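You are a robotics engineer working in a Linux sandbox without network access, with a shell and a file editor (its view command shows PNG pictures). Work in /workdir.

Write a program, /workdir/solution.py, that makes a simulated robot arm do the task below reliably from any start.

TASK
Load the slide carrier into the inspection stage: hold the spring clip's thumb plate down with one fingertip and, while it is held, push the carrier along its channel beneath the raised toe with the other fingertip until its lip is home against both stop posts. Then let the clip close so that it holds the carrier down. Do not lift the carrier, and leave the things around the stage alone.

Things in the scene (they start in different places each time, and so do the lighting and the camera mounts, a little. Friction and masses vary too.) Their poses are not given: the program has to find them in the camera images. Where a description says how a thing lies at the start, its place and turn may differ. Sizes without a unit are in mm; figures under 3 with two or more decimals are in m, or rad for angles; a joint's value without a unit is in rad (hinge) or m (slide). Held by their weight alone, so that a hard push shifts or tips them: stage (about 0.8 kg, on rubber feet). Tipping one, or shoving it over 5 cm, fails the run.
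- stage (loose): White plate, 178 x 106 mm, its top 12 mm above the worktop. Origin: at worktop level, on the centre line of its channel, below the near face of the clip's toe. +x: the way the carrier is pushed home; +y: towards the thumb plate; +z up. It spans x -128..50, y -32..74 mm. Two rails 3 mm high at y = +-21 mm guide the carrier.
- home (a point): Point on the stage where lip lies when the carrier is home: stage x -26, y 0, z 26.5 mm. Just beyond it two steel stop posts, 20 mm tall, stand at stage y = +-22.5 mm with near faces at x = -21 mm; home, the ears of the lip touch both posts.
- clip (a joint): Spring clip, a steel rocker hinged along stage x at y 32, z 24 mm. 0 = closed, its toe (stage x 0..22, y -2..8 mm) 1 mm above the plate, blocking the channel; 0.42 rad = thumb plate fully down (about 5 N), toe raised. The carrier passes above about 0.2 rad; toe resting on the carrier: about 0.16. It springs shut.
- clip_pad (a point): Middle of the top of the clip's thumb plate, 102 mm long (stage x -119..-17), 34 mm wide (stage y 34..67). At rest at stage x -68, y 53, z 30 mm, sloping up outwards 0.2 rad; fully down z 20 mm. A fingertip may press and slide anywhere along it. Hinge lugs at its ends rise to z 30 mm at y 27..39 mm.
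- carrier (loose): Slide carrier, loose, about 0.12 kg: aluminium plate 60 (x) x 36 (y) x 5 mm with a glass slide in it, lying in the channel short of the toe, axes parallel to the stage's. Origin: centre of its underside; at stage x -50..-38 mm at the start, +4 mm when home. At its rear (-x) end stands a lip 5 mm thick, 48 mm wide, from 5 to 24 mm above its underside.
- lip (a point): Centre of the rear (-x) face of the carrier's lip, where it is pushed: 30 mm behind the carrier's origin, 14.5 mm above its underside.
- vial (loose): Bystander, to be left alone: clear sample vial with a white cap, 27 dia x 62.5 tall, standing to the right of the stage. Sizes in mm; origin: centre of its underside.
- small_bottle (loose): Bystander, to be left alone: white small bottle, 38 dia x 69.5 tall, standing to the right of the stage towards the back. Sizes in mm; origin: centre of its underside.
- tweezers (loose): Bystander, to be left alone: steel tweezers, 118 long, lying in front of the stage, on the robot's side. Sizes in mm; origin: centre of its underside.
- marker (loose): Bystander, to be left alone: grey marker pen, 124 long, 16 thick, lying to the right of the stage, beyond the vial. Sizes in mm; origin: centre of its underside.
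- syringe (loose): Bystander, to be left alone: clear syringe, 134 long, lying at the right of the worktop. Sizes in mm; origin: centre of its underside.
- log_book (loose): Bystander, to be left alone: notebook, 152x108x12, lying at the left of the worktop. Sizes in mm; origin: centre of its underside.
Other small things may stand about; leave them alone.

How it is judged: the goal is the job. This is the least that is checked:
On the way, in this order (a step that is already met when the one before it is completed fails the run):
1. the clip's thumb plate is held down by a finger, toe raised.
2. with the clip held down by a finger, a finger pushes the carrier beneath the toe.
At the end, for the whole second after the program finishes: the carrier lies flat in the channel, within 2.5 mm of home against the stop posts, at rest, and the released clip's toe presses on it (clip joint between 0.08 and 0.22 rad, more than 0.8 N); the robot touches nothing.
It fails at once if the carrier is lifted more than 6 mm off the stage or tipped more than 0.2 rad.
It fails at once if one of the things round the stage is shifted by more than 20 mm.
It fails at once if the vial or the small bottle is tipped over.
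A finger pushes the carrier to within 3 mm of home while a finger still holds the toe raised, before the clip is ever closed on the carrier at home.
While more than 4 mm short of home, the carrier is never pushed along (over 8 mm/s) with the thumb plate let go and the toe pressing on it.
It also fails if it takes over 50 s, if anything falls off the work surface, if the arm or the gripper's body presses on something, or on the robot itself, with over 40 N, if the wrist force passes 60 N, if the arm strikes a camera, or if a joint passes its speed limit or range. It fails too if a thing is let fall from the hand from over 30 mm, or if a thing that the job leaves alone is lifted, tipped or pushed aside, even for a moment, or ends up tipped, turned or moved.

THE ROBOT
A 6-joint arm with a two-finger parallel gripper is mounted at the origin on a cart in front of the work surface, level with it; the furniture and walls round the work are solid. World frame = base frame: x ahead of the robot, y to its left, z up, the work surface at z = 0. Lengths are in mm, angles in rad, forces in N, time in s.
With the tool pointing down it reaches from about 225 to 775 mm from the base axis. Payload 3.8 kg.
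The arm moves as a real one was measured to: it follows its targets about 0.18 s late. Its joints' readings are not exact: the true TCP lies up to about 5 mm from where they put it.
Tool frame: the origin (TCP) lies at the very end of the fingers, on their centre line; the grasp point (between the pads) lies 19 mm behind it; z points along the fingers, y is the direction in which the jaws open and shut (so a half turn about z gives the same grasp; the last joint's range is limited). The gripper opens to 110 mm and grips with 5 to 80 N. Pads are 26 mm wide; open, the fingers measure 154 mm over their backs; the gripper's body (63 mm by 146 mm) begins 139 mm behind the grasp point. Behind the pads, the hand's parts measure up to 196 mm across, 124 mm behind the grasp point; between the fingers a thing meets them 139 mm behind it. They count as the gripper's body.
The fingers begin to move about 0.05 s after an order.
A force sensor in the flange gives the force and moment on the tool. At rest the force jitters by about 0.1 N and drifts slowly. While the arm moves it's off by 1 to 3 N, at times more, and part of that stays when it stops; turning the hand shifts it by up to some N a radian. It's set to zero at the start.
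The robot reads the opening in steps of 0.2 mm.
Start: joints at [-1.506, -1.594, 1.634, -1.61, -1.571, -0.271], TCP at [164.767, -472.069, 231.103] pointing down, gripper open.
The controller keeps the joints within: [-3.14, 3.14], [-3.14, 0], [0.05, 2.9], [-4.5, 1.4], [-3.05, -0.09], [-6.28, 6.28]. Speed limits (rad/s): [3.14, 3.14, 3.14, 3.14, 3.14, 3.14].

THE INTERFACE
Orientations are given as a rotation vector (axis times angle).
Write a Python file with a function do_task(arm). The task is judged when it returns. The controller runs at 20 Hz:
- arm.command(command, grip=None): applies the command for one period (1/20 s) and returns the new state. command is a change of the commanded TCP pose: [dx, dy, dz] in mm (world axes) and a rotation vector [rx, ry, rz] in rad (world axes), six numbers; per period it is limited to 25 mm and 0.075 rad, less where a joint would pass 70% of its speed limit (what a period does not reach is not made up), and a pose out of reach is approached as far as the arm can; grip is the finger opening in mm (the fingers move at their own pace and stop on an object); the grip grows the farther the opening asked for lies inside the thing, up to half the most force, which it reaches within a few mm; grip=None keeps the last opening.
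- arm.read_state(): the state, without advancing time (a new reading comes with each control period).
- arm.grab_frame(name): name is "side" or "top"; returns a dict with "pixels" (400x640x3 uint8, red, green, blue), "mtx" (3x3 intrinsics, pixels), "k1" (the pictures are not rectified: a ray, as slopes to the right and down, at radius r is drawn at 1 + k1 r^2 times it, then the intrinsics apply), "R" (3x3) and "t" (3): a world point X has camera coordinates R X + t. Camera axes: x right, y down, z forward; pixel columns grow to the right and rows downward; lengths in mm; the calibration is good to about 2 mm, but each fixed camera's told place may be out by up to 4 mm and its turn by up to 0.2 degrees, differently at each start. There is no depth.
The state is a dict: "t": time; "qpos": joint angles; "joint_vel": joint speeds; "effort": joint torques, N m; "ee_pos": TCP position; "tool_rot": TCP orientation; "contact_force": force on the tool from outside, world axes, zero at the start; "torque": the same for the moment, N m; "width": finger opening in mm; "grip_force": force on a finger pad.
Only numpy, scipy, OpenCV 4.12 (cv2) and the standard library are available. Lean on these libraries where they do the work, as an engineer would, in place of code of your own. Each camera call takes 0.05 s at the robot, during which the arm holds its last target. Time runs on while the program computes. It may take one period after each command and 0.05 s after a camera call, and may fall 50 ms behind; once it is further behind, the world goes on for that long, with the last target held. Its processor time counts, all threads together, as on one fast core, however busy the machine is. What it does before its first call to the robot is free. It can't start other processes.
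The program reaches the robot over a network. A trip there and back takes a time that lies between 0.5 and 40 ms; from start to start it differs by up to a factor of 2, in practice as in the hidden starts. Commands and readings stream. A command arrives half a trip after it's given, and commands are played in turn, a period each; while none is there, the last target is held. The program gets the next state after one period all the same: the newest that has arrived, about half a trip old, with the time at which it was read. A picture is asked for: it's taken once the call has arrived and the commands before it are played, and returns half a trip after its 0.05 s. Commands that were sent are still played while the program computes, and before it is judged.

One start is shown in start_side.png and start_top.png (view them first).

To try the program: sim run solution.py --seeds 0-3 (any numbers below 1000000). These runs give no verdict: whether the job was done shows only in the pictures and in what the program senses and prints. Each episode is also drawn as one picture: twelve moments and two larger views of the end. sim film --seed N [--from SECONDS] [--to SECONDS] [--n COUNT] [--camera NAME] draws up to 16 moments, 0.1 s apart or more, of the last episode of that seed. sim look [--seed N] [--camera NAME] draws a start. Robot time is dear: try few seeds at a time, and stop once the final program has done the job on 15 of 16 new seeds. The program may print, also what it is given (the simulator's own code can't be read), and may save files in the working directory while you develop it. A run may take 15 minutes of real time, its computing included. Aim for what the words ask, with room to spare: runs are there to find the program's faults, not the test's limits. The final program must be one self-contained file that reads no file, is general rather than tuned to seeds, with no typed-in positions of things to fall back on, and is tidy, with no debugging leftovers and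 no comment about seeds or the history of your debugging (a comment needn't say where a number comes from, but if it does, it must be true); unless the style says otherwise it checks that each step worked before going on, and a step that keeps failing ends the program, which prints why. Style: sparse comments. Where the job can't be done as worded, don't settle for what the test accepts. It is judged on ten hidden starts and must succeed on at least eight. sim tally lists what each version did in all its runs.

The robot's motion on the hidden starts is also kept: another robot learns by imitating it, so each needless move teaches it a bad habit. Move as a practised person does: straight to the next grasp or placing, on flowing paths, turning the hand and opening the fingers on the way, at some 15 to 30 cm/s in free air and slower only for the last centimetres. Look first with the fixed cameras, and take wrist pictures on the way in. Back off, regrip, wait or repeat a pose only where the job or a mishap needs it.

View /workdir/start_side.png

View /workdir/start_top.png

```bash
cd /workdir; ls -la; sim --help; sim run --help; sim look --help; sim film --help; nproc; python3 -c "import matplotlib"
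```

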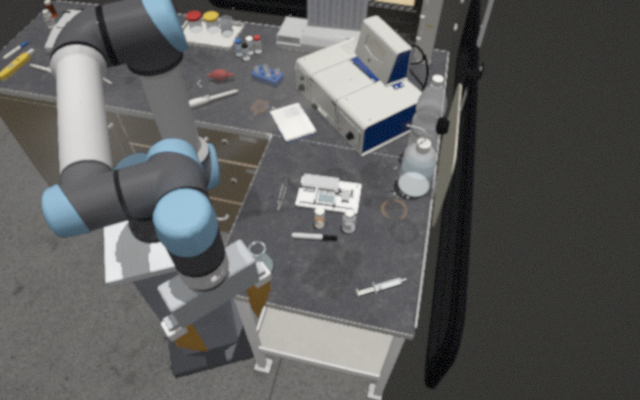

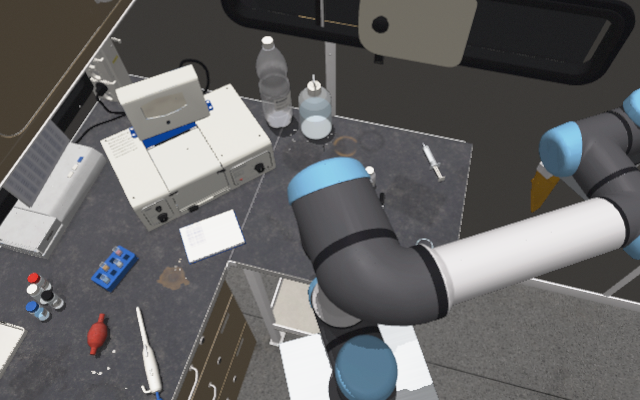

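```text
total 748
drwxr-xr-x  3 agent agent   4096 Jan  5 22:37 .
drwxr-xr-x 23 root  root    4096 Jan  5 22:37 ..
drwxr-xr-x  2 agent agent   4096 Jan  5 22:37 pics
-rw-r--r--  1 agent agent 396589 Jan  1  1970 start_side.png
-rw-r--r--  1 agent agent 354484 Jan  1  1970 start_top.png
usage: sim [-h] {run,look,film,tally} ...

positional arguments:
  {run,look,film,tally}

options:
  -h, --help            show this help message and exit
usage: sim run [-h] [--seeds SEEDS] [--film] program

positional arguments:
  program

options:
  -h, --help     show this help message and exit
  --seeds SEEDS
  --film
usage: sim look [-h] [--seed SEED] [--camera CAMERA]

options:
  -h, --help       show this help message and exit
  --seed SEED
  --camera CAMERA
usage: sim film [-h] [--seed SEED] [--from START] [--to STOP] [--n N]
                [--camera CAMERA]

options:
  -h, --help       show this help message and exit
  --seed SEED
  --from START
  --to STOP
  --n N
  --camera CAMERA
4
Traceback (most recent call last):
  File "<string>", line 1, in <module>
    import matplotlib
ModuleNotFoundError: No module named 'matplotlib'
```

```bash
cd /workdir; for s in 1 2 3; do sim look --seed $s; done; ls pics; sim tally
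python3 -c "
import cv2
a=cv2.imread('start_side.png')[150:260,260:420]
cv2.imwrite('z.png',cv2.resize(a,None,fx=7,fy=7,interpolation=cv2.INTER_CUBIC))"
```

View /workdir/z.png

```text
picture: /workdir/pics/look_1.png
picture: /workdir/pics/look_2.png
picture: /workdir/pics/look_3.png
look_1.png
look_2.png
look_3.png
no runs yet
```

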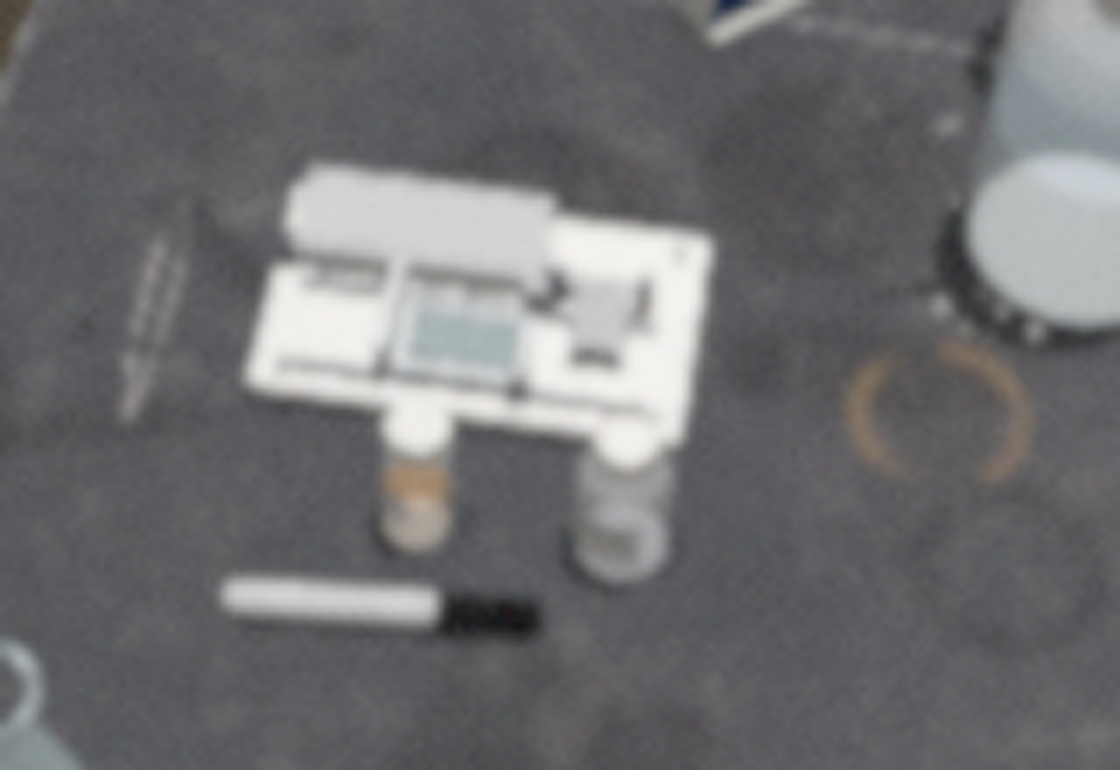

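View /workdir/pics/look_1.png

View /workdir/pics/look_2.png

View /workdir/pics/look_3.png

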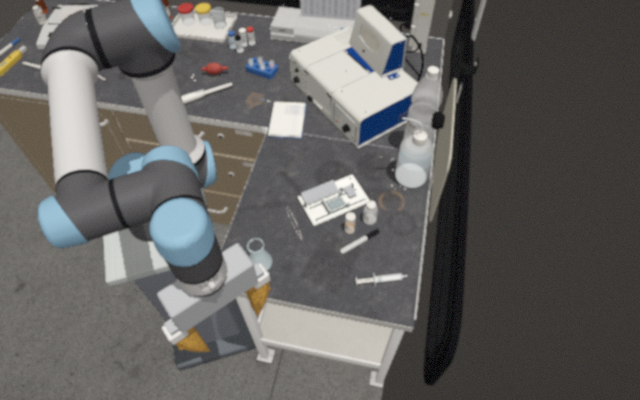

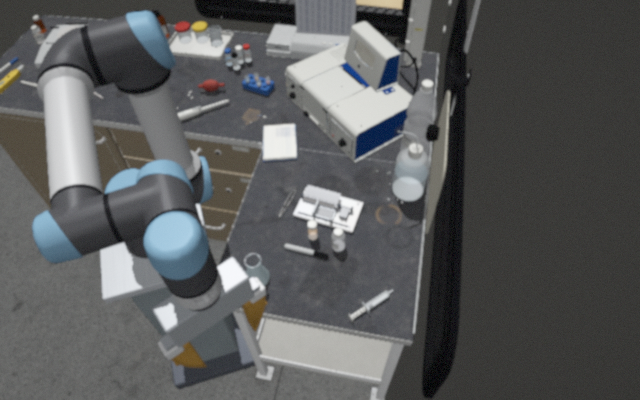

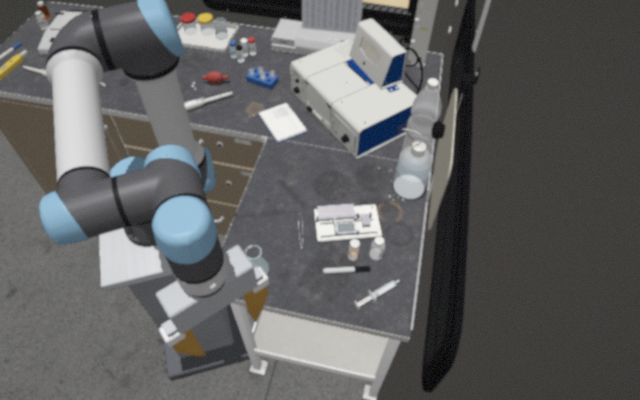

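```bash
cd /workdir; mkdir -p data; cat > grab.py <<'E'
import pickle, numpy as np
def do_task(arm):
    d={n:arm.grab_frame(n) for n in("side","top")}
    d['s']=arm.read_state()
    k="%08d"%(int(abs(d['side']['t'][0])*1e5)%10**8)
    pickle.dump(d,open(f'data/g{k}.pkl','wb'))
    print(k)
    np.set_printoptions(precision=3,suppress=True)
    for n in("side","top"):
        f=d[n];R=np.array(f['R']);print(n,-R.T@f['t'],R[2],np.array(f['mtx']).ravel(),f['k1'])
    print(d['s'])
E
time sim run grab.py --seeds 0-7; ls data pics
```

```text
seed 0: ran (1.44 s)
  peaks (forces smoothed over 0.04 s; joint_speed as a share of its limit): {'wrist_N': 0.03, 'joint_speed': 0.0}
  printed:
    47914288
    side [ 235.064 -824.227 1095.345] [ 0.189  0.573 -0.797] [469.498   0.    323.63    0.    469.498 190.003   0.      0.      1.   ] -0.09485277179576634
    top [-172.447  132.074 1166.38 ] [ 0.512 -0.137 -0.848] [499.129   0.    329.067   0.    499.129 194.125   0.      0.      1.   ] 0.0046508276029136
    {'t': 0.1333, 'qpos': array([-1.506, -1.594,  1.634, -1.61 , -1.571, -0.271]), 'joint_vel': array([ 0.001, -0.001,  0.001, -0.001,  0.001,  0.004]), 'effort': array([  0.092, -23.529, -24.503,  -2.84 ,  -0.04 ,  -0.   ]), 'ee_pos': array([ 164.767, -472.071,  231.101]), 'tool_rot': array([-1.819, -2.561,  0.   ]), 'contact_force': array([-0.21 , -0.21 ,  0.151]), 'torque': array([0.007, 0.002, 0.005]), 'grip_force': 0.0, 'width': 110.528}
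seed 1: ran (1.43 s)
  peaks (forces smoothed over 0.04 s; joint_speed as a share of its limit): {'wrist_N': 0.03, 'joint_speed': 0.0}
  printed:
    48502256
    side [ 252.591 -819.028 1118.307] [ 0.174  0.554 -0.814] [469.498   0.    323.63    0.    469.498 190.003   0.      0.      1.   ] -0.09485277179576634
    top [-170.197  120.629 1163.484] [ 0.492 -0.144 -0.858] [499.129   0.    329.067   0.    499.129 194.125   0.      0.      1.   ] 0.0046508276029136
    {'t': 0.125, 'qpos': array([-1.506, -1.594,  1.634, -1.61 , -1.571, -0.271]), 'joint_vel': array([ 0.002, -0.002,  0.001,  0.   ,  0.002, -0.002]), 'effort': array([  0.066, -23.578, -24.552,  -2.929,  -0.022,  -0.082]), 'ee_pos': array([ 164.767, -472.071,  231.101]), 'tool_rot': array([-1.819, -2.561,  0.   ]), 'contact_force': array([ 0.088,  0.378, -0.047]), 'torque': array([-0.011,  0.009, -0.003]), 'grip_force': 0.0, 'width': 110.528}
seed 2: ran (1.45 s)
  peaks (forces smoothed over 0.04 s; joint_speed as a share of its limit): {'wrist_N': 0.03, 'joint_speed': 0.0}
  printed:
    49098785
    side [ 257.117 -825.313 1113.041] [ 0.184  0.585 -0.79 ] [469.498   0.    323.63    0.    469.498 190.003   0.      0.      1.   ] -0.09485277179576634
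    top [-185.678  114.06  1190.119] [ 0.503 -0.131 -0.854] [499.129   0.    329.067   0.    499.129 194.125   0.      0.      1.   ] 0.0046508276029136
    {'t': 0.1417, 'qpos': array([-1.506, -1.594,  1.634, -1.61 , -1.571, -0.271]), 'joint_vel': array([ 0.001, -0.001,  0.001,  0.003,  0.   ,  0.001]), 'effort': array([  0.125, -23.457, -24.604,  -2.931,   0.074,   0.007]), 'ee_pos': array([ 164.767, -472.07 ,  231.107]), 'tool_rot': array([ 1.819,  2.561, -0.   ]), 'contact_force': array([ 0.045,  0.036, -0.011]), 'torque': array([-0.006,  0.006,  0.001]), 'grip_force': 0.0, 'width': 110.528}
seed 3: ran (1.43 s)
  peaks (forces smoothed over 0.04 s; joint_speed as a share of its limit): {'wrist_N': 0.03, 'joint_speed': 0.0}
  printed:
    49104746
    side [ 234.723 -828.662 1109.388] [ 0.194  0.575 -0.795] [469.498   0.    323.63    0.    469.498 190.003   0.      0.      1.   ] -0.09485277179576634
    top [-170.195  113.51  1185.457] [ 0.498 -0.13  -0.858] [499.129   0.    329.067   0.    499.129 194.125   0.      0.      1.   ] 0.0046508276029136
    {'t': 0.125, 'qpos': array([-1.506, -1.594,  1.634, -1.61 , -1.571, -0.271]), 'joint_vel': array([-0.   ,  0.002,  0.001,  0.002, -0.002,  0.002]), 'effort': array([ -0.005, -23.466, -24.52 ,  -2.782,   0.093,   0.006]), 'ee_pos': array([ 164.767, -472.071,  231.101]), 'tool_rot': array([-1.819, -2.561,  0.   ]), 'contact_force': array([-0.004, -0.013, -0.171]), 'torque': array([-0.005,  0.01 , -0.005]), 'grip_force': 0.0, 'width': 110.528}
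seed 4: ran (1.44 s)
  peaks (forces smoothed over 0.04 s; joint_speed as a share of its limit): {'wrist_N': 0.03, 'joint_speed': 0.0}
  printed:
    49925172
    side [ 241.7   -817.069 1118.813] [ 0.196  0.562 -0.803] [469.498   0.    323.63    0.    469.498 190.003   0.      0.      1.   ] -0.09485277179576634
    top [-168.417  119.126 1160.956] [ 0.512 -0.144 -0.847] [499.129   0.    329.067   0.    499.129 194.125   0.      0.      1.   ] 0.0046508276029136
    {'t': 0.1333, 'qpos': array([-1.506, -1.594,  1.634, -1.61 , -1.571, -0.271]), 'joint_vel': array([-0.   ,  0.   ,  0.001, -0.001,  0.001,  0.   ]), 'effort': array([  0.024, -23.504, -24.626,  -2.715,  -0.016,  -0.077]), 'ee_pos': array([ 164.767, -472.071,  231.101]), 'tool_rot': array([-1.819, -2.561,  0.   ]), 'contact_force': array([0.061, 0.128, 0.035]), 'torque': array([ 0.008, -0.   ,  0.001]), 'grip_force': 0.0, 'width': 110.528}
seed 5: ran (1.46 s)
  peaks (forces smoothed over 0.04 s; joint_speed as a share of its limit): {'wrist_N': 0.03, 'joint_speed': 0.0}
  printed:
    47549771
    side [ 264.647 -829.026 1103.078] [ 0.164  0.588 -0.792] [469.498   0.    323.63    0.    469.498 190.003   0.      0.      1.   ] -0.09485277179576634
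    top [-194.626  119.673 1190.377] [ 0.515 -0.138 -0.846] [499.129   0.    329.067   0.    499.129 194.125   0.      0.      1.   ] 0.0046508276029136
    {'t': 0.15, 'qpos': array([-1.506, -1.594,  1.634, -1.61 , -1.571, -0.271]), 'joint_vel': array([-0.001,  0.001, -0.002,  0.001, -0.   ,  0.002]), 'effort': array([  0.023, -23.526, -24.508,  -2.759,   0.067,  -0.02 ]), 'ee_pos': array([ 164.767, -472.071,  231.101]), 'tool_rot': array([-1.819, -2.561,  0.   ]), 'contact_force': array([-0.204, -0.205,  0.107]), 'torque': array([0.006, 0.015, 0.001]), 'grip_force': 0.0, 'width': 110.528}
seed 6: ran (1.44 s)
  peaks (forces smoothed over 0.04 s; joint_speed as a share of its limit): {'wrist_N': 0.03, 'joint_speed': 0.0}
  printed:
    48250231
    side [ 238.733 -831.165 1117.989] [ 0.186  0.58  -0.793] [469.498   0.    323.63    0.    469.498 190.003   0.      0.      1.   ] -0.09485277179576634
    top [-185.962  100.45  1189.844] [ 0.498 -0.125 -0.858] [499.129   0.    329.067   0.    499.129 194.125   0.      0.      1.   ] 0.0046508276029136
    {'t': 0.1333, 'qpos': array([-1.506, -1.594,  1.634, -1.61 , -1.571, -0.271]), 'joint_vel': array([-0.   ,  0.001,  0.001, -0.002, -0.002,  0.001]), 'effort': array([ -0.027, -23.561, -24.625,  -2.862,   0.078,   0.012]), 'ee_pos': array([ 164.767, -472.071,  231.101]), 'tool_rot': array([-1.819, -2.561,  0.   ]), 'contact_force': array([ 0.056,  0.172, -0.088]), 'torque': array([ 0.003, -0.01 , -0.001]), 'grip_force': 0.0, 'width': 110.528}
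seed 7: ran (1.45 s)
  peaks (forces smoothed over 0.04 s; joint_speed as a share of its limit): {'wrist_N': 0.03, 'joint_speed': 0.0}
  printed:
    48469594
    side [ 237.354 -844.357 1088.382] [ 0.188  0.59  -0.785] [469.498   0.    323.63    0.    469.498 190.003   0.      0.      1.   ] -0.09485277179576634
    top [-168.374  130.611 1159.687] [ 0.5   -0.164 -0.85 ] [499.129   0.    329.067   0.    499.129 194.125   0.      0.      1.   ] 0.0046508276029136
    {'t': 0.1417, 'qpos': array([-1.506, -1.594,  1.634, -1.61 , -1.571, -0.271]), 'joint_vel': array([ 0.001, -0.005, -0.   ,  0.002, -0.002, -0.   ]), 'effort': array([  0.008, -23.512, -24.705,  -2.765,  -0.015,  -0.153]), 'ee_pos': array([ 164.767, -472.07 ,  231.107]), 'tool_rot': array([ 1.819,  2.561, -0.   ]), 'contact_force': array([-0.179,  0.142, -0.217]), 'torque': array([ 0.   ,  0.005, -0.012]), 'grip_force': 0.0, 'width': 110.528}
8 run
data:
g47549771.pkl
g47914288.pkl
g48250231.pkl
g48469594.pkl
g48502256.pkl
g49098785.pkl
g49104746.pkl
g49925172.pkl

pics:
look_1.png
look_2.png
look_3.png

real	0m8.466s
user	0m0.022s
sys	0m0.007s
```

```bash
cd /workdir; cat > v0.py <<'E'
import pickle,glob,cv2,numpy as np,os
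def project(f,X):
    c=X@np.asarray(f['R']).T+f['t']; s=c[...,:2]/c[...,2:]
    s=s*(1+f['k1']*(s**2).sum(-1,keepdims=True)); K=np.asarray(f['mtx'])
    return s*[K[0,0],K[1,1]]+K[:2,2]
T=[]
for p in sorted(glob.glob('data/g*'),key=os.path.getmtime):
    f=pickle.load(open(p,'rb'))['side']
    x,y=np.meshgrid(np.arange(250,750.),np.arange(200,-300.,-1))
    uv=project(f,np.dstack([x,y,0*x+12])).astype('f4')
    T.append(cv2.remap(f['pixels'][...,::-1],uv,None,cv2.INTER_CUBIC))
cv2.imwrite('z.png',np.vstack([np.hstack(T[:4]),np.hstack(T[4:])]))
E
python3 v0.py
```

View /workdir/z.png

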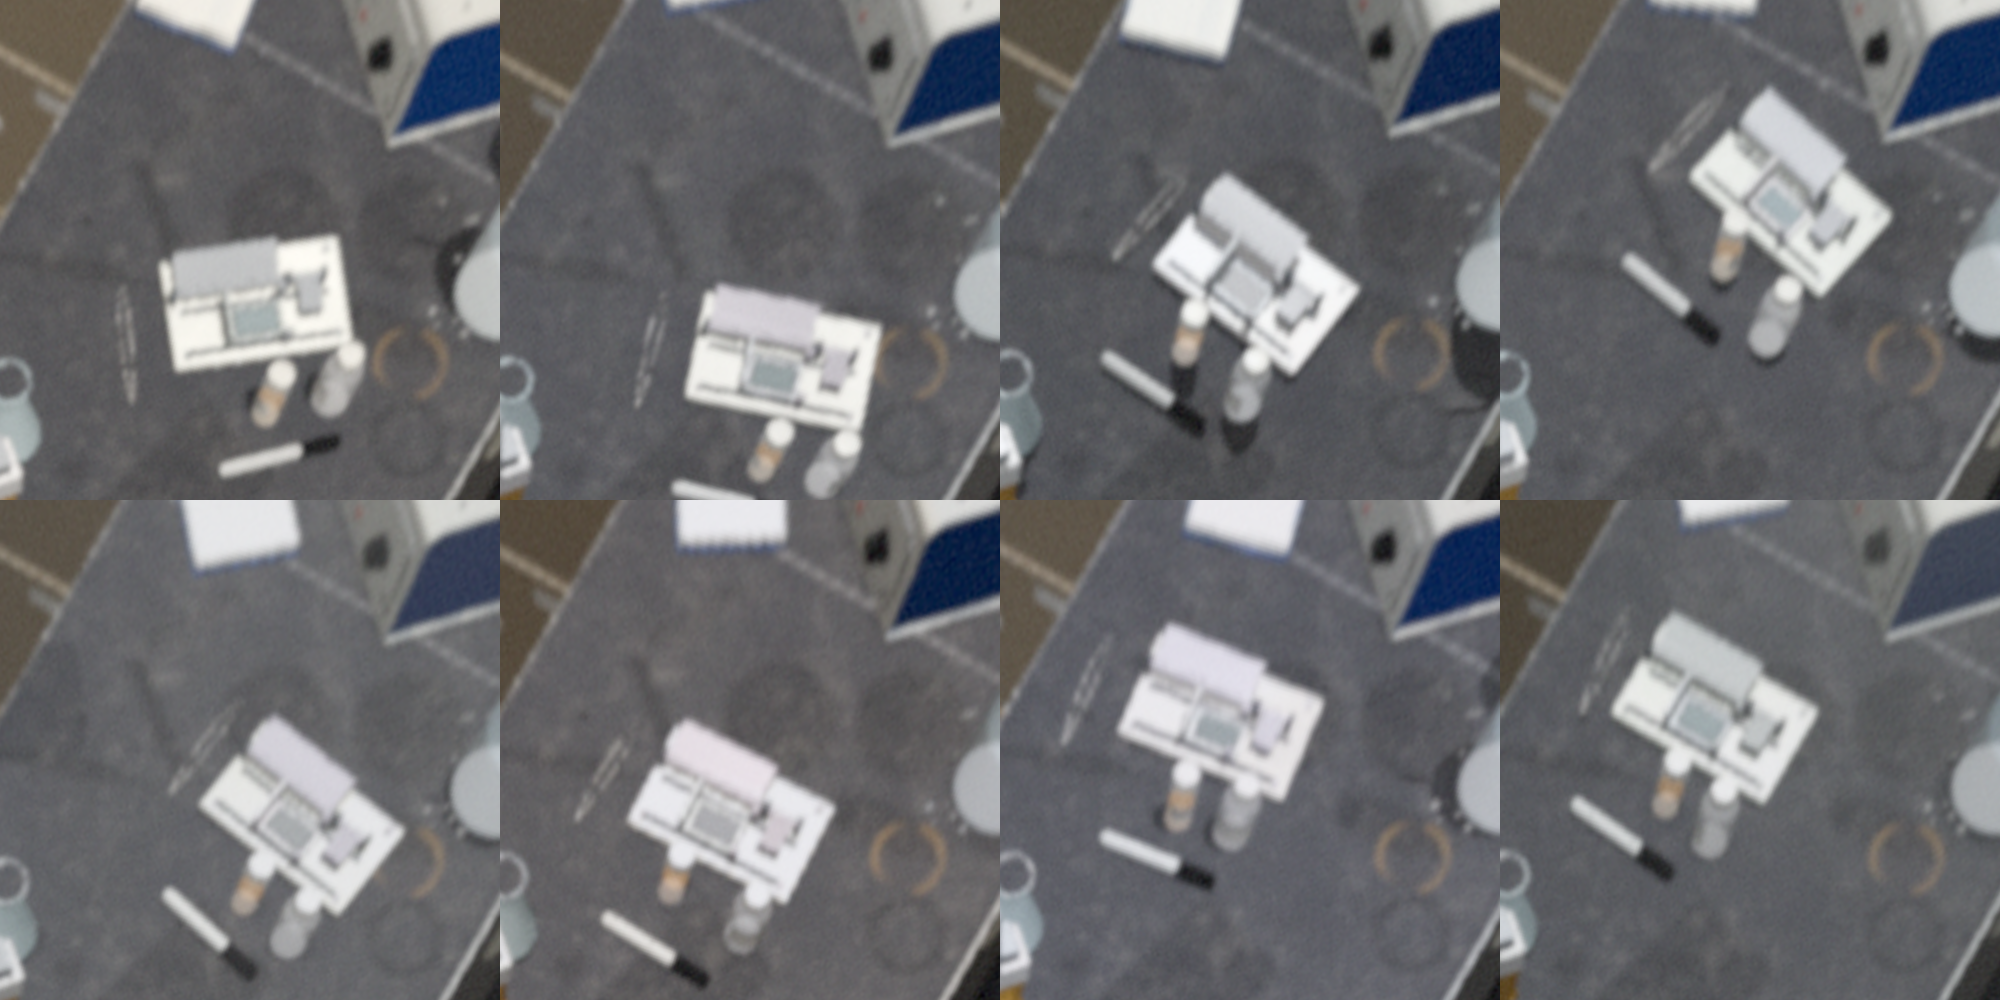

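```bash
cd /workdir; cat > vis.py <<'E'
import cv2,numpy as np
from scipy.spatial.transform import Rotation as Rot
def project(f,X):
    c=X@np.asarray(f['R']).T+f['t']; s=c[...,:2]/c[...,2:]
    s=s*(1+f['k1']*(s**2).sum(-1,keepdims=True)); K=np.asarray(f['mtx'])
    return s*[K[0,0],K[1,1]]+K[:2,2]
def coarse(f):
    cell=4.
    xs,ys=np.arange(150,900,cell),np.arange(-500,400,cell)
    x,y=np.meshgrid(xs,ys)
    uv=project(f,np.dstack([x,y,0*x+12])).astype('f4')
    plan=cv2.remap(f['pixels'].mean(2).astype('f4'),uv,None,cv2.INTER_LINEAR)
    g=np.arange(-30,31)*cell; u,v=np.meshgrid(g,g); best=[]
    for a in np.arange(-np.pi,np.pi,0.09):
        c,s=np.cos(a),np.sin(a); X=c*u+s*v-39;Y=-s*u+c*v+21
        T=np.zeros(u.shape,'f4')
        for x0,x1,y0,y1,val in[(-128,50,-32,74,1),(-119,-17,30,80,.75),(-75,-15,-18,30,.5),(0,22,-2,40,.55)]:
            T[(X>x0)&(X<x1)&(Y>y0)&(Y<y1)]=val
        _,m,_,l=cv2.minMaxLoc(cv2.matchTemplate(plan,T,cv2.TM_CCOEFF_NORMED))
        best.append((m,xs[l[0]+30]+39*c+21*s,ys[l[1]+30]+39*s-21*c,a))
    return max(best)
E
cat > t.py <<'E'
from vis import *
import glob,pickle,time
for p in sorted(glob.glob('data/g*')):
    f=pickle.load(open(p,'rb'))['side'];t=time.process_time();print(p,np.round(coarse(f),2),time.process_time()-t)
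E
python3 t.py
cat vis.py > hover.py; cat >> hover.py <<'E'
import pickle
def do_task(arm):
    f=arm.grab_frame('side'); m,x,y,a=coarse(f); print(m,x,y,a)
    Rz=Rot.from_euler('z',a); s=arm.read_state()
    p=np.array(s['ee_pos']); R=Rot.from_rotvec(s['tool_rot'])
    goal=np.array([x,y,0])+Rz.apply([-108,30,0]); Rg=Rz*Rot.from_euler('y',np.pi)
    out=[]
    def snap():
        for i in range(6): s=arm.command(np.zeros(6))
        out.append(dict(s=s,side=arm.grab_frame('side'),top=arm.grab_frame('top')))
    def mv(d,r,n):
        u=np.linspace(0,1,n+1);w=np.diff(u*u*(3-2*u))
        for k in w: arm.command(np.r_[d*k,r*k],48)
    d=goal+[0,0,170]-p; r=(Rg*R.inv()).as_rotvec()
    for i in range(4):
        mv(d/4,r/4,14);snap()
    mv(np.array([0,0,-110.]),0*r,16);snap()
    pickle.dump(out,open('data/h.pkl','wb'))
E
sim run hover.py --seeds 0
python3 -c "
import pickle,cv2,numpy as np
o=pickle.load(open('data/h.pkl','rb'))
cv2.imwrite('z.png',np.vstack([np.hstack([d['side']['pixels'],d['top']['pixels']]) for d in o])[...,::-1])"
```

View /workdir/z.png

```text
data/g47549771.pkl [   0.85  504.97 -149.87   -0.53] 0.15628054999999996
data/g47914288.pkl [  0.83 557.82 -37.37  -0.71] 0.06567246599999998
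data/g48250231.pkl [ 8.5000e-01  4.9628e+02 -5.1650e+01 -4.4000e-01] 0.03462374300000004
data/g48469594.pkl [  0.84 488.97 -49.87  -0.53] 0.035255384000000056
data/g48502256.pkl [ 8.5000e-01  5.4824e+02 -1.1732e+02  1.9000e-01] 0.03441400399999994
data/g49098785.pkl [  0.82 412.97 202.55  -1.79] 0.034927663000000164
data/g49104746.pkl [ 8.5000e-01  5.6884e+02 -1.8735e+02 -1.7000e-01] 0.03432295299999999
data/g49925172.pkl [   0.83  569.82 -157.37   -0.71] 0.034996863000000156
seed 0: ran (7.22 s)
  peaks (forces smoothed over 0.04 s; joint_speed as a share of its limit): {'wrist_N': 1.71, 'joint_speed': 0.26}
  printed:
    0.8296713829040527 557.8217322167395 -37.372367465033804 -0.711592653589797
seed 0 drawn, picture: /workdir/pics/film_9_0.png
1 run
```

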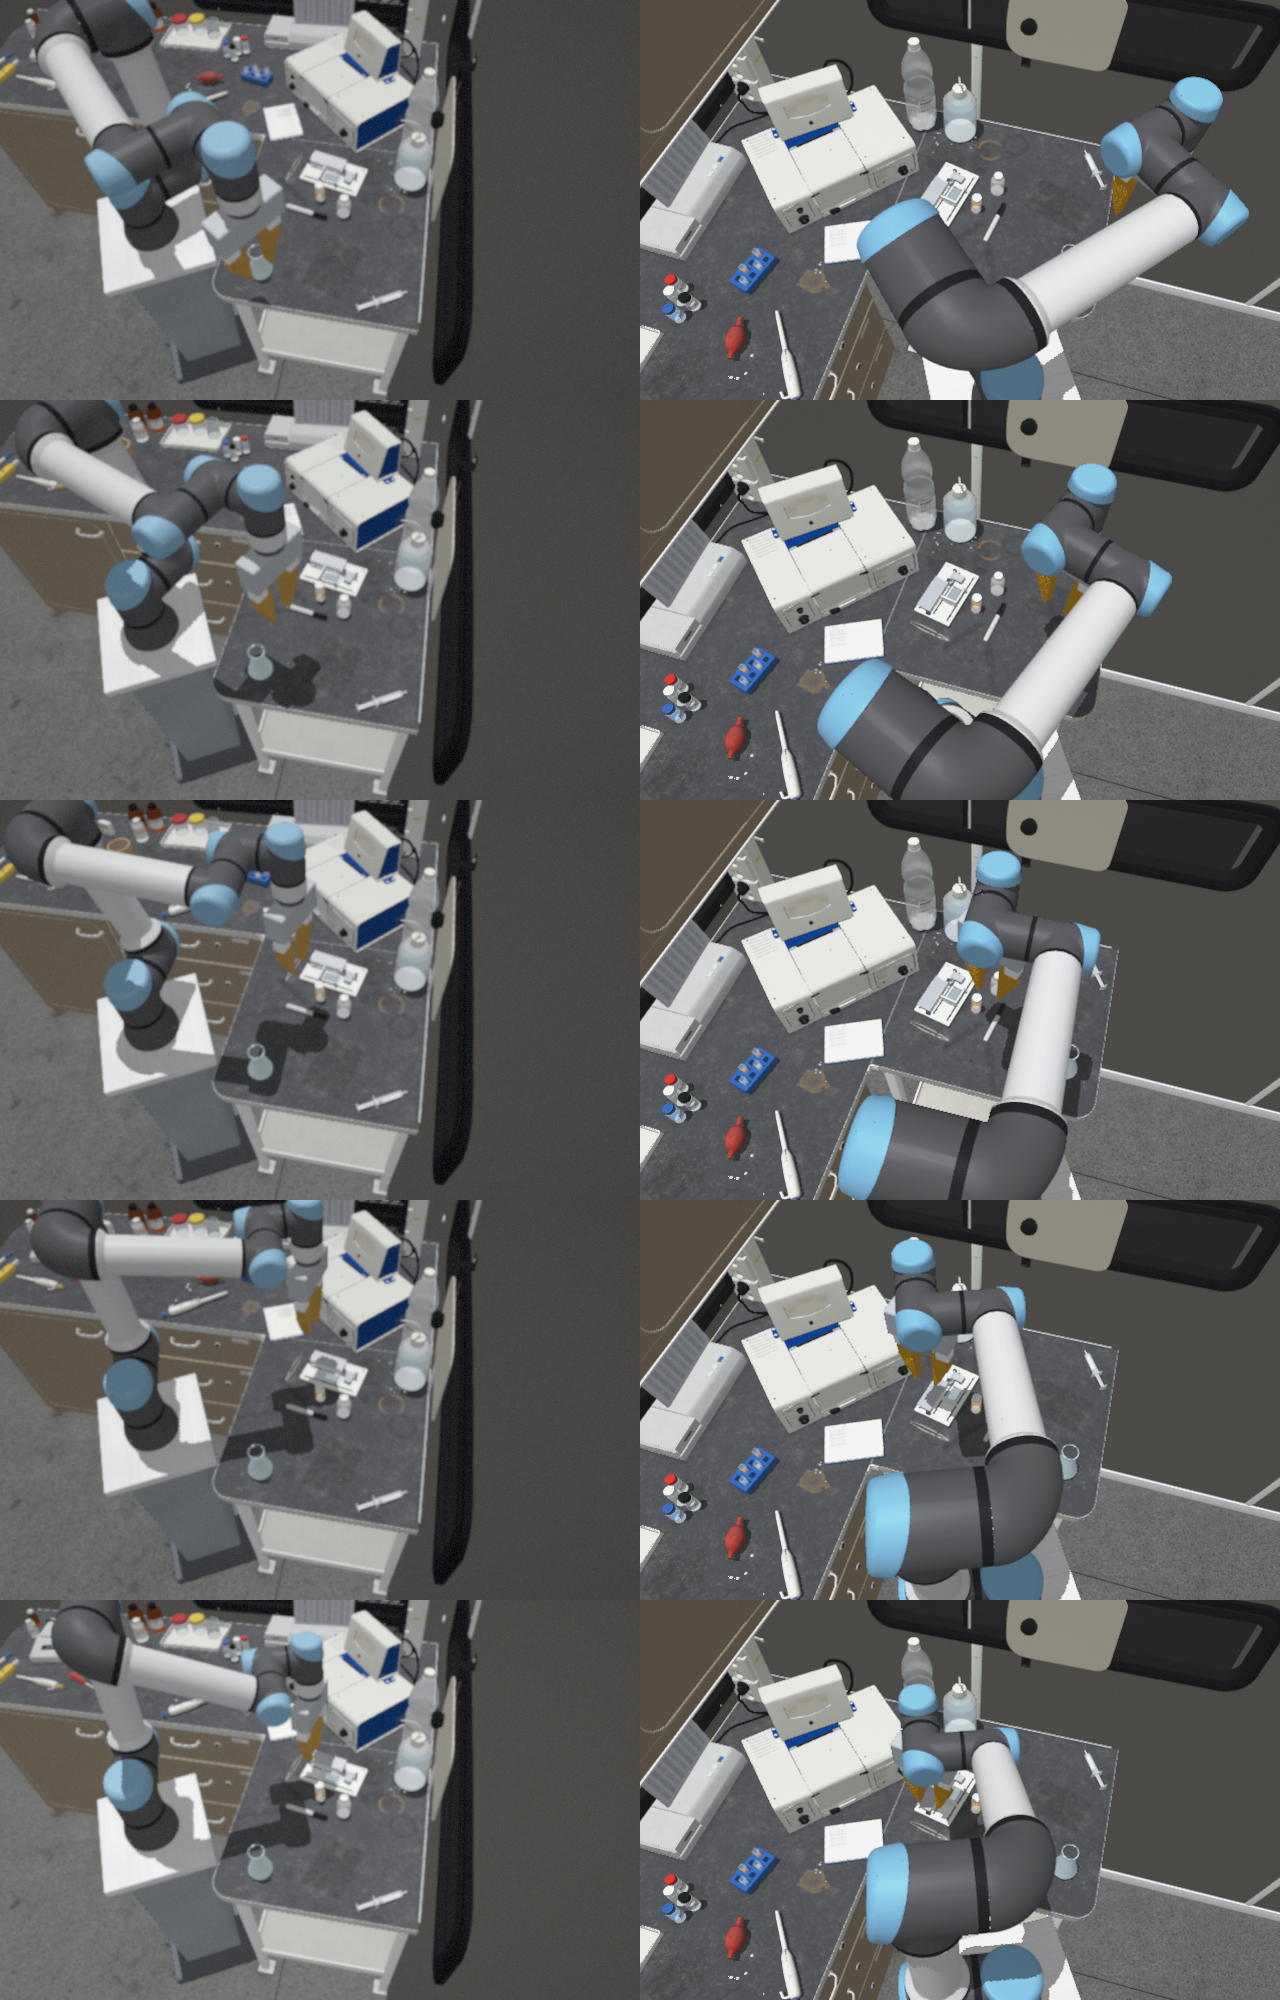

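```bash
cd /workdir; cat > t.py <<'E'
from vis import *
import pickle
o=pickle.load(open('data/h.pkl','rb'))
def crop(f,X,r=45,k=8,pts=[]):
    c=project(f,np.array(X,float)).astype(int)
    im=cv2.resize(f['pixels'][c[1]-r:c[1]+r,c[0]-r:c[0]+r,::-1],None,fx=k,fy=k,interpolation=cv2.INTER_CUBIC)
    for p in pts:
        q=(project(f,p)-c+r+.5)*k; cv2.circle(im,tuple(q.astype(int).tolist()),3,(0,0,255),-1)
    return im
def tips(d):
    s=d['s'];R=Rot.from_rotvec(s['tool_rot']);print(s['width'],s['ee_pos'],s['contact_force'])
    return [s['ee_pos']+R.apply([a,b*s['width']/2,0]) for a in(-13,0,13) for b in(-1,1)]
S=[540,0,12]
cv2.imwrite('z.png',np.vstack([np.hstack([crop(o[1]['top'],S),crop(o[2]['top'],o[2]['s']['ee_pos'],pts=tips(o[2])),crop(o[4]['top'],o[4]['s']['ee_pos'],pts=tips(o[4]))]),
np.hstack([crop(o[i]['side'],o[i]['s']['ee_pos']+[0,0,40],pts=tips(o[i])) for i in(1,2,4)])]))
E
python3 t.py
```

View /workdir/z.png

View /workdir/pics/film_9_0.png

```text
48.048 [412.0368048  -77.58307634 185.44198209] [-2.88152197 -0.70348368 -0.06217162]
48.048 [495.55870631  55.88643819  60.8918437 ] [-3.0913864  -0.17768164 -0.08478935]
48.048 [ 329.38413166 -209.55094274  200.74694262] [-2.35466285  0.11417866 -0.24896725]
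48.048 [412.0368048  -77.58307634 185.44198209] [-2.88152197 -0.70348368 -0.06217162]
48.048 [495.55870631  55.88643819  60.8918437 ] [-3.0913864  -0.17768164 -0.08478935]
```

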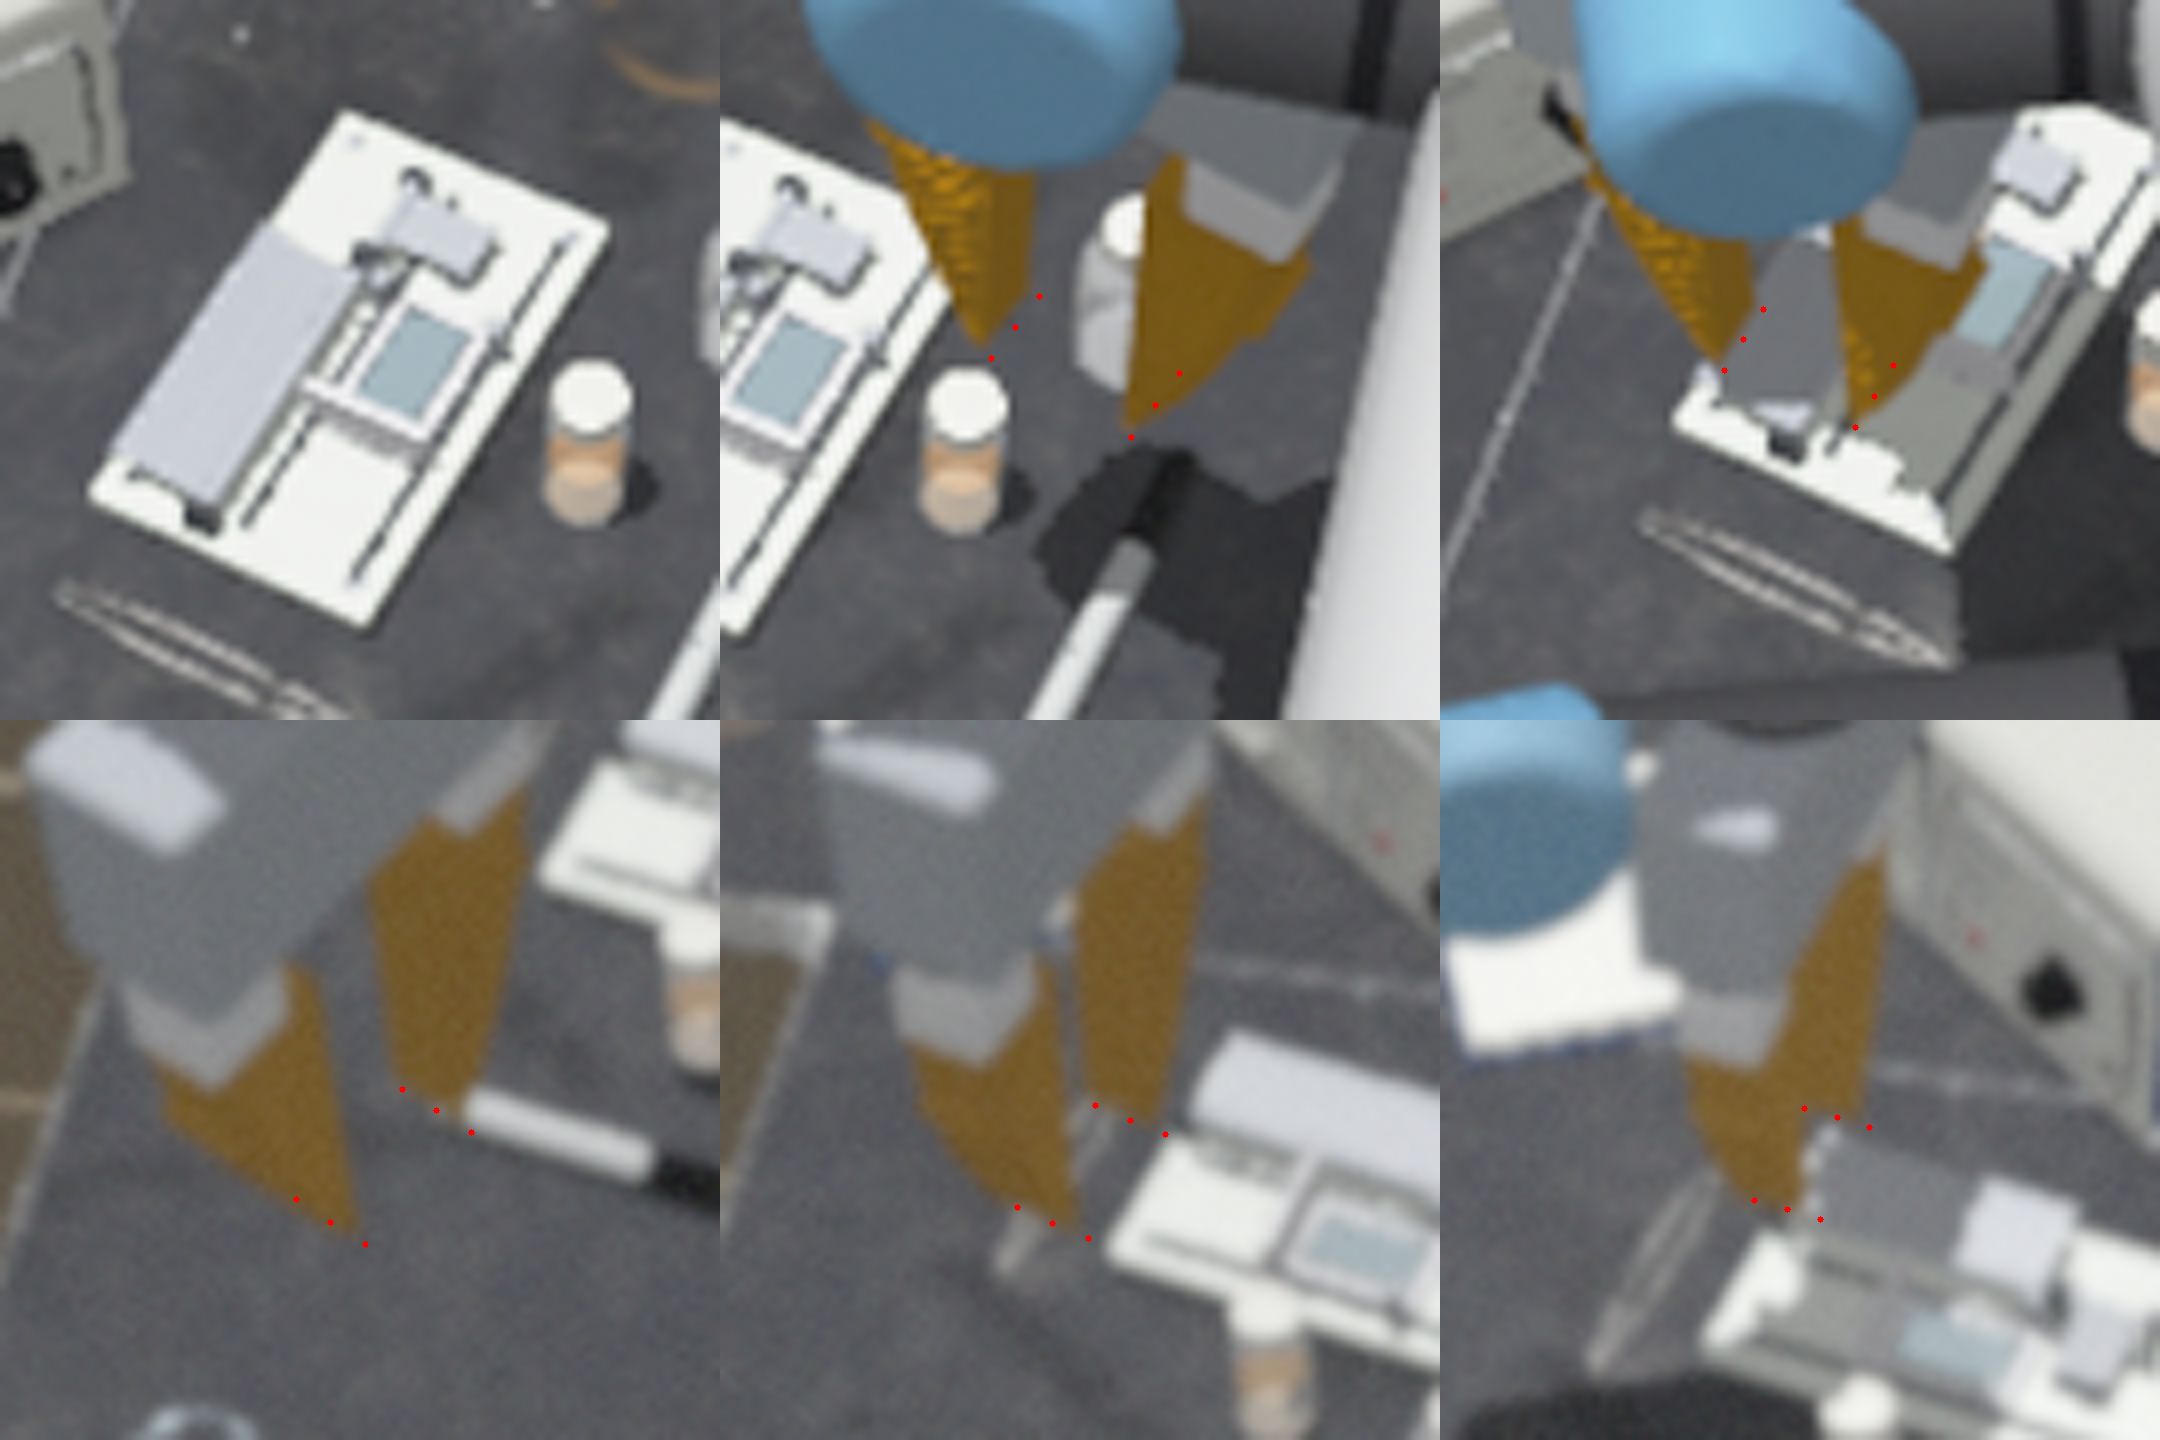

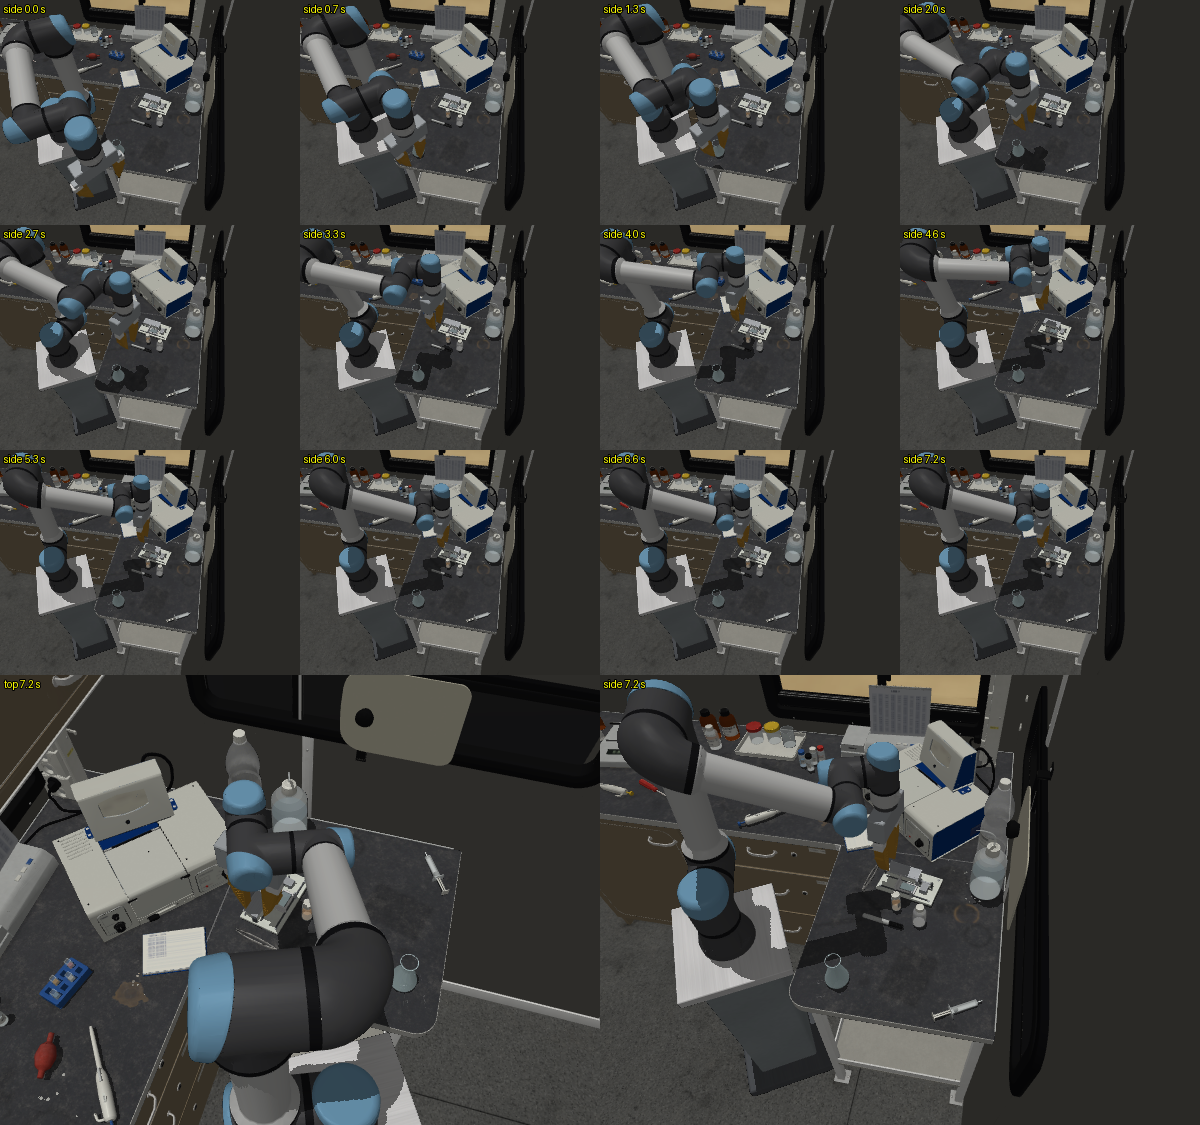

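```bash
cd /workdir; cat > vis.py <<'E'
import cv2
import numpy as np
from scipy.ndimage import gaussian_filter1d, map_coordinates
from scipy.optimize import least_squares
from scipy.spatial.transform import Rotation

PLATE_Z = 12.0
PLATE_CENTRE = np.array([-39.0, 21.0, 0.0])
# Upward faces in drawing order: x0, x1, y0, y1, z, brightness.
FACES = [
    (-128, 50, -32, 74, 12, 1.0),   # plate
    (-115, 40, -23, -19, 15, 0.3),  # rails
    (-115, 40, 19, 23, 15, 0.3),
    (-74, -14, -18, 18, 17, 0.5),   # carrier
    (0, 22, -2, 36, 22, 0.55),      # toe
    (-119, -17, 26, 31, 24, 0.4),   # hinge
    (-119, -17, 31, 67, 30, 0.75),  # thumb plate
]
# Stretches of the plate's rim that the clip cannot hide: start, end, outward normal.
RIM = [
    ((-122, -32), (44, -32), (0, -1)),
    ((50, -26), (50, 68), (1, 0)),
    ((2, 74), (44, 74), (0, 1)),
    ((-128, -26), (-128, 30), (-1, 0)),
]


def turn(yaw):
    return Rotation.from_euler("z", yaw).as_matrix()


def to_world(pose, points):
    return np.asarray(points, float) @ turn(pose[2]).T + [pose[0], pose[1], 0.0]


def brightness(frame, points):
    cam = points @ np.asarray(frame["R"]).T + frame["t"]
    ray = cam[..., :2] / cam[..., 2:]
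    ray = ray * (1 + frame["k1"] * (ray ** 2).sum(-1, keepdims=True))
    mtx = np.asarray(frame["mtx"])
    pixel = ray @ mtx[:2, :2].T + mtx[:2, 2]
    grey = cv2.cvtColor(frame["pixels"], cv2.COLOR_RGB2GRAY)
    return map_coordinates(grey, [pixel[..., 1], pixel[..., 0]], np.float32, order=1)


def search_stage(frame):
    cell, half, fine = 4.0, 32, 4
    grid = np.stack(np.meshgrid(np.arange(100, 920, cell), np.arange(-560, 560, cell),
                                [PLATE_Z]), -1)[:, :, 0]

    def detail(image):
        return image - cv2.GaussianBlur(image, None, 4)

    plan = detail(brightness(frame, grid))
    sight = grid.mean((0, 1)) + np.asarray(frame["R"]).T @ frame["t"]
    best_score, best_pose = -1.0, None
    for yaw in np.linspace(-np.pi, np.pi, 80, endpoint=False):
        axes = turn(yaw)
        drawing = np.zeros(((2 * half + 1) * fine,) * 2, np.float32)
        for x0, x1, y0, y1, z, value in FACES:
            corners = np.array([[x0, y0, 0], [x1, y0, 0], [x1, y1, 0], [x0, y1, 0]])
            corners = (corners - PLATE_CENTRE) @ axes.T + sight * (PLATE_Z - z) / sight[2]
            corners = (corners[:, :2] / cell + half + 0.5) * fine
            cv2.fillConvexPoly(drawing, corners.astype(np.int32), value)
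        template = cv2.resize(drawing, None, fx=1 / fine, fy=1 / fine, interpolation=cv2.INTER_AREA)
        template = detail(cv2.GaussianBlur(template, None, 0.8))
        _, score, _, (col, row) = cv2.minMaxLoc(cv2.matchTemplate(plan, template, cv2.TM_CCOEFF_NORMED))
        if score > best_score:
            origin = grid[row + half, col + half] - axes @ PLATE_CENTRE
            best_score, best_pose = score, np.array([origin[0], origin[1], yaw])
    return best_pose, best_score


def fit_rim(frame, pose):
    points, normals = [], []
    for start, end, normal in RIM:
        for x, y in np.linspace(start, end, int(np.hypot(*np.subtract(end, start)) / 3)):
            points.append((x, y, PLATE_Z))
            normals.append((*normal, 0.0))
    for reach in (14.0, 5.0):
        offsets = np.arange(-reach, reach, 0.25)
        outward = normals @ turn(pose[2]).T
        lines = to_world(pose, points)[:, None] + offsets[:, None] * outward[:, None]
        profile = brightness(frame, lines)
        # Brightest value farther out: leaves only the last fall, from plate to worktop.
        profile = np.maximum.accumulate(profile[:, ::-1], axis=1)[:, ::-1]
        fall = -gaussian_filter1d(profile, 4, axis=1, order=1, mode="nearest") / 0.25
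        edge = lines[np.arange(len(lines)), fall.argmax(1)]
        sharp = fall.max(1) > 6.0

        def gap(p):
            return sharp * (((edge - to_world(p, points)) * outward).sum(1) - p[3])

        fit = least_squares(lambda p: np.append(gap(p), p[3]), [*pose, 0.0], loss="cauchy",
                            f_scale=reach / 10, x_scale=[1, 1, 0.01, 1], max_nfev=25, ftol=1e-4)
        pose = fit.x[:3]
    return pose, np.mean(sharp & (np.abs(gap(fit.x)) < 1.2)), fit.x[3]
E
cat > t.py <<'E'
from vis import *
import glob,pickle,time
np.set_printoptions(precision=3,suppress=True)
for p in sorted(glob.glob('data/g*')):
    f=pickle.load(open(p,'rb'))['side'];t=time.process_time();c=search_stage(f);t1=time.process_time();r=fit_rim(f,c[0]);t2=time.process_time()
    # runner-up with the stage painted out
    g=dict(f);g['pixels']=f['pixels'].copy();X=to_world(c[0],PLATE_CENTRE);q=f['mtx']@(f['R']@X+f['t']);cv2.circle(g['pixels'],(int(q[0]/q[2]),int(q[1]/q[2])),40,(85,85,88),-1)
    print(p,c,r,round(t1-t,3),round(t2-t1,3),search_stage(g)[1])
o=pickle.load(open('data/h.pkl','rb'))
c=search_stage(o[0]['side'])[0]
for d in o: print(fit_rim(d['side'],c),fit_rim(d['top'],c))
E
python3 t.py
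```

```text
data/g47549771.pkl (array([ 505.215, -148.417,   -0.471]), 0.6530089974403381) (array([ 505.321, -150.331,   -0.471]), np.float64(0.8305084745762712), np.float64(1.8682888948729257)) 0.09 0.013 0.5945703387260437
data/g47914288.pkl (array([556.017, -37.297,  -0.707]), 0.6257920861244202) (array([554.98 , -37.55 ,  -0.728]), np.float64(0.864406779661017), np.float64(2.0278856264480787)) 0.081 0.01 0.5784057378768921
data/g48250231.pkl (array([499.995, -50.326,  -0.393]), 0.6635300517082214) (array([498.286, -50.372,  -0.388]), np.float64(0.8305084745762712), np.float64(1.8654701883386984)) 0.081 0.01 0.5353825092315674
data/g48469594.pkl (array([486.28 , -50.283,  -0.55 ]), 0.6379875540733337) (array([486.882, -49.225,  -0.526]), np.float64(0.8389830508474576), np.float64(1.7330298358553347)) 0.08 0.01 0.6142050623893738
data/g48502256.pkl (array([ 545.805, -118.641,    0.157]), 0.7241142392158508) (array([ 547.482, -118.061,    0.159]), np.float64(0.940677966101695), np.float64(2.1313928214313247)) 0.08 0.012 0.582653284072876
data/g49098785.pkl (array([414.476, 206.98 ,  -1.806]), 0.592431366443634) (array([414.191, 207.672,  -1.81 ]), np.float64(0.6864406779661016), np.float64(1.0727001382734311)) 0.077 0.011 0.5850619077682495
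data/g49104746.pkl (array([ 567.235, -186.842,   -0.157]), 0.6772031188011169) (array([ 566.755, -188.949,   -0.186]), np.float64(0.8983050847457628), np.float64(1.7572901749686662)) 0.079 0.013 0.564628541469574
data/g49925172.pkl (array([ 568.017, -157.297,   -0.707]), 0.6074896454811096) (array([ 568.892, -158.093,   -0.664]), np.float64(0.8305084745762712), np.float64(1.4689935451440912)) 0.078 0.011 0.572053849697113
(array([555.059, -37.589,  -0.726]), np.float64(0.864406779661017), np.float64(2.01067020545538)) (array([561.05 , -39.49 ,  -0.736]), np.float64(0.8559322033898306), np.float64(0.5752348710982271))
(array([554.973, -37.459,  -0.727]), np.float64(0.864406779661017), np.float64(1.9957096422876335)) (array([560.765, -39.113,  -0.739]), np.float64(1.0), np.float64(0.8027689757568335))
(array([555.032, -37.494,  -0.727]), np.float64(0.8728813559322034), np.float64(1.9875549240920192)) (array([560.711, -39.134,  -0.739]), np.float64(0.864406779661017), np.float64(0.7679759750318828))
(array([555.021, -37.628,  -0.723]), np.float64(0.7288135593220338), np.float64(1.975991960257385)) (array([560.569, -39.28 ,  -0.73 ]), np.float64(0.788135593220339), np.float64(1.0091687407117744))
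(array([554.806, -38.274,  -0.712]), np.float64(0.7796610169491526), np.float64(2.215040582554193)) (array([560.575, -39.127,  -0.727]), np.float64(0.6271186440677966), np.float64(0.9337870740961717))
```

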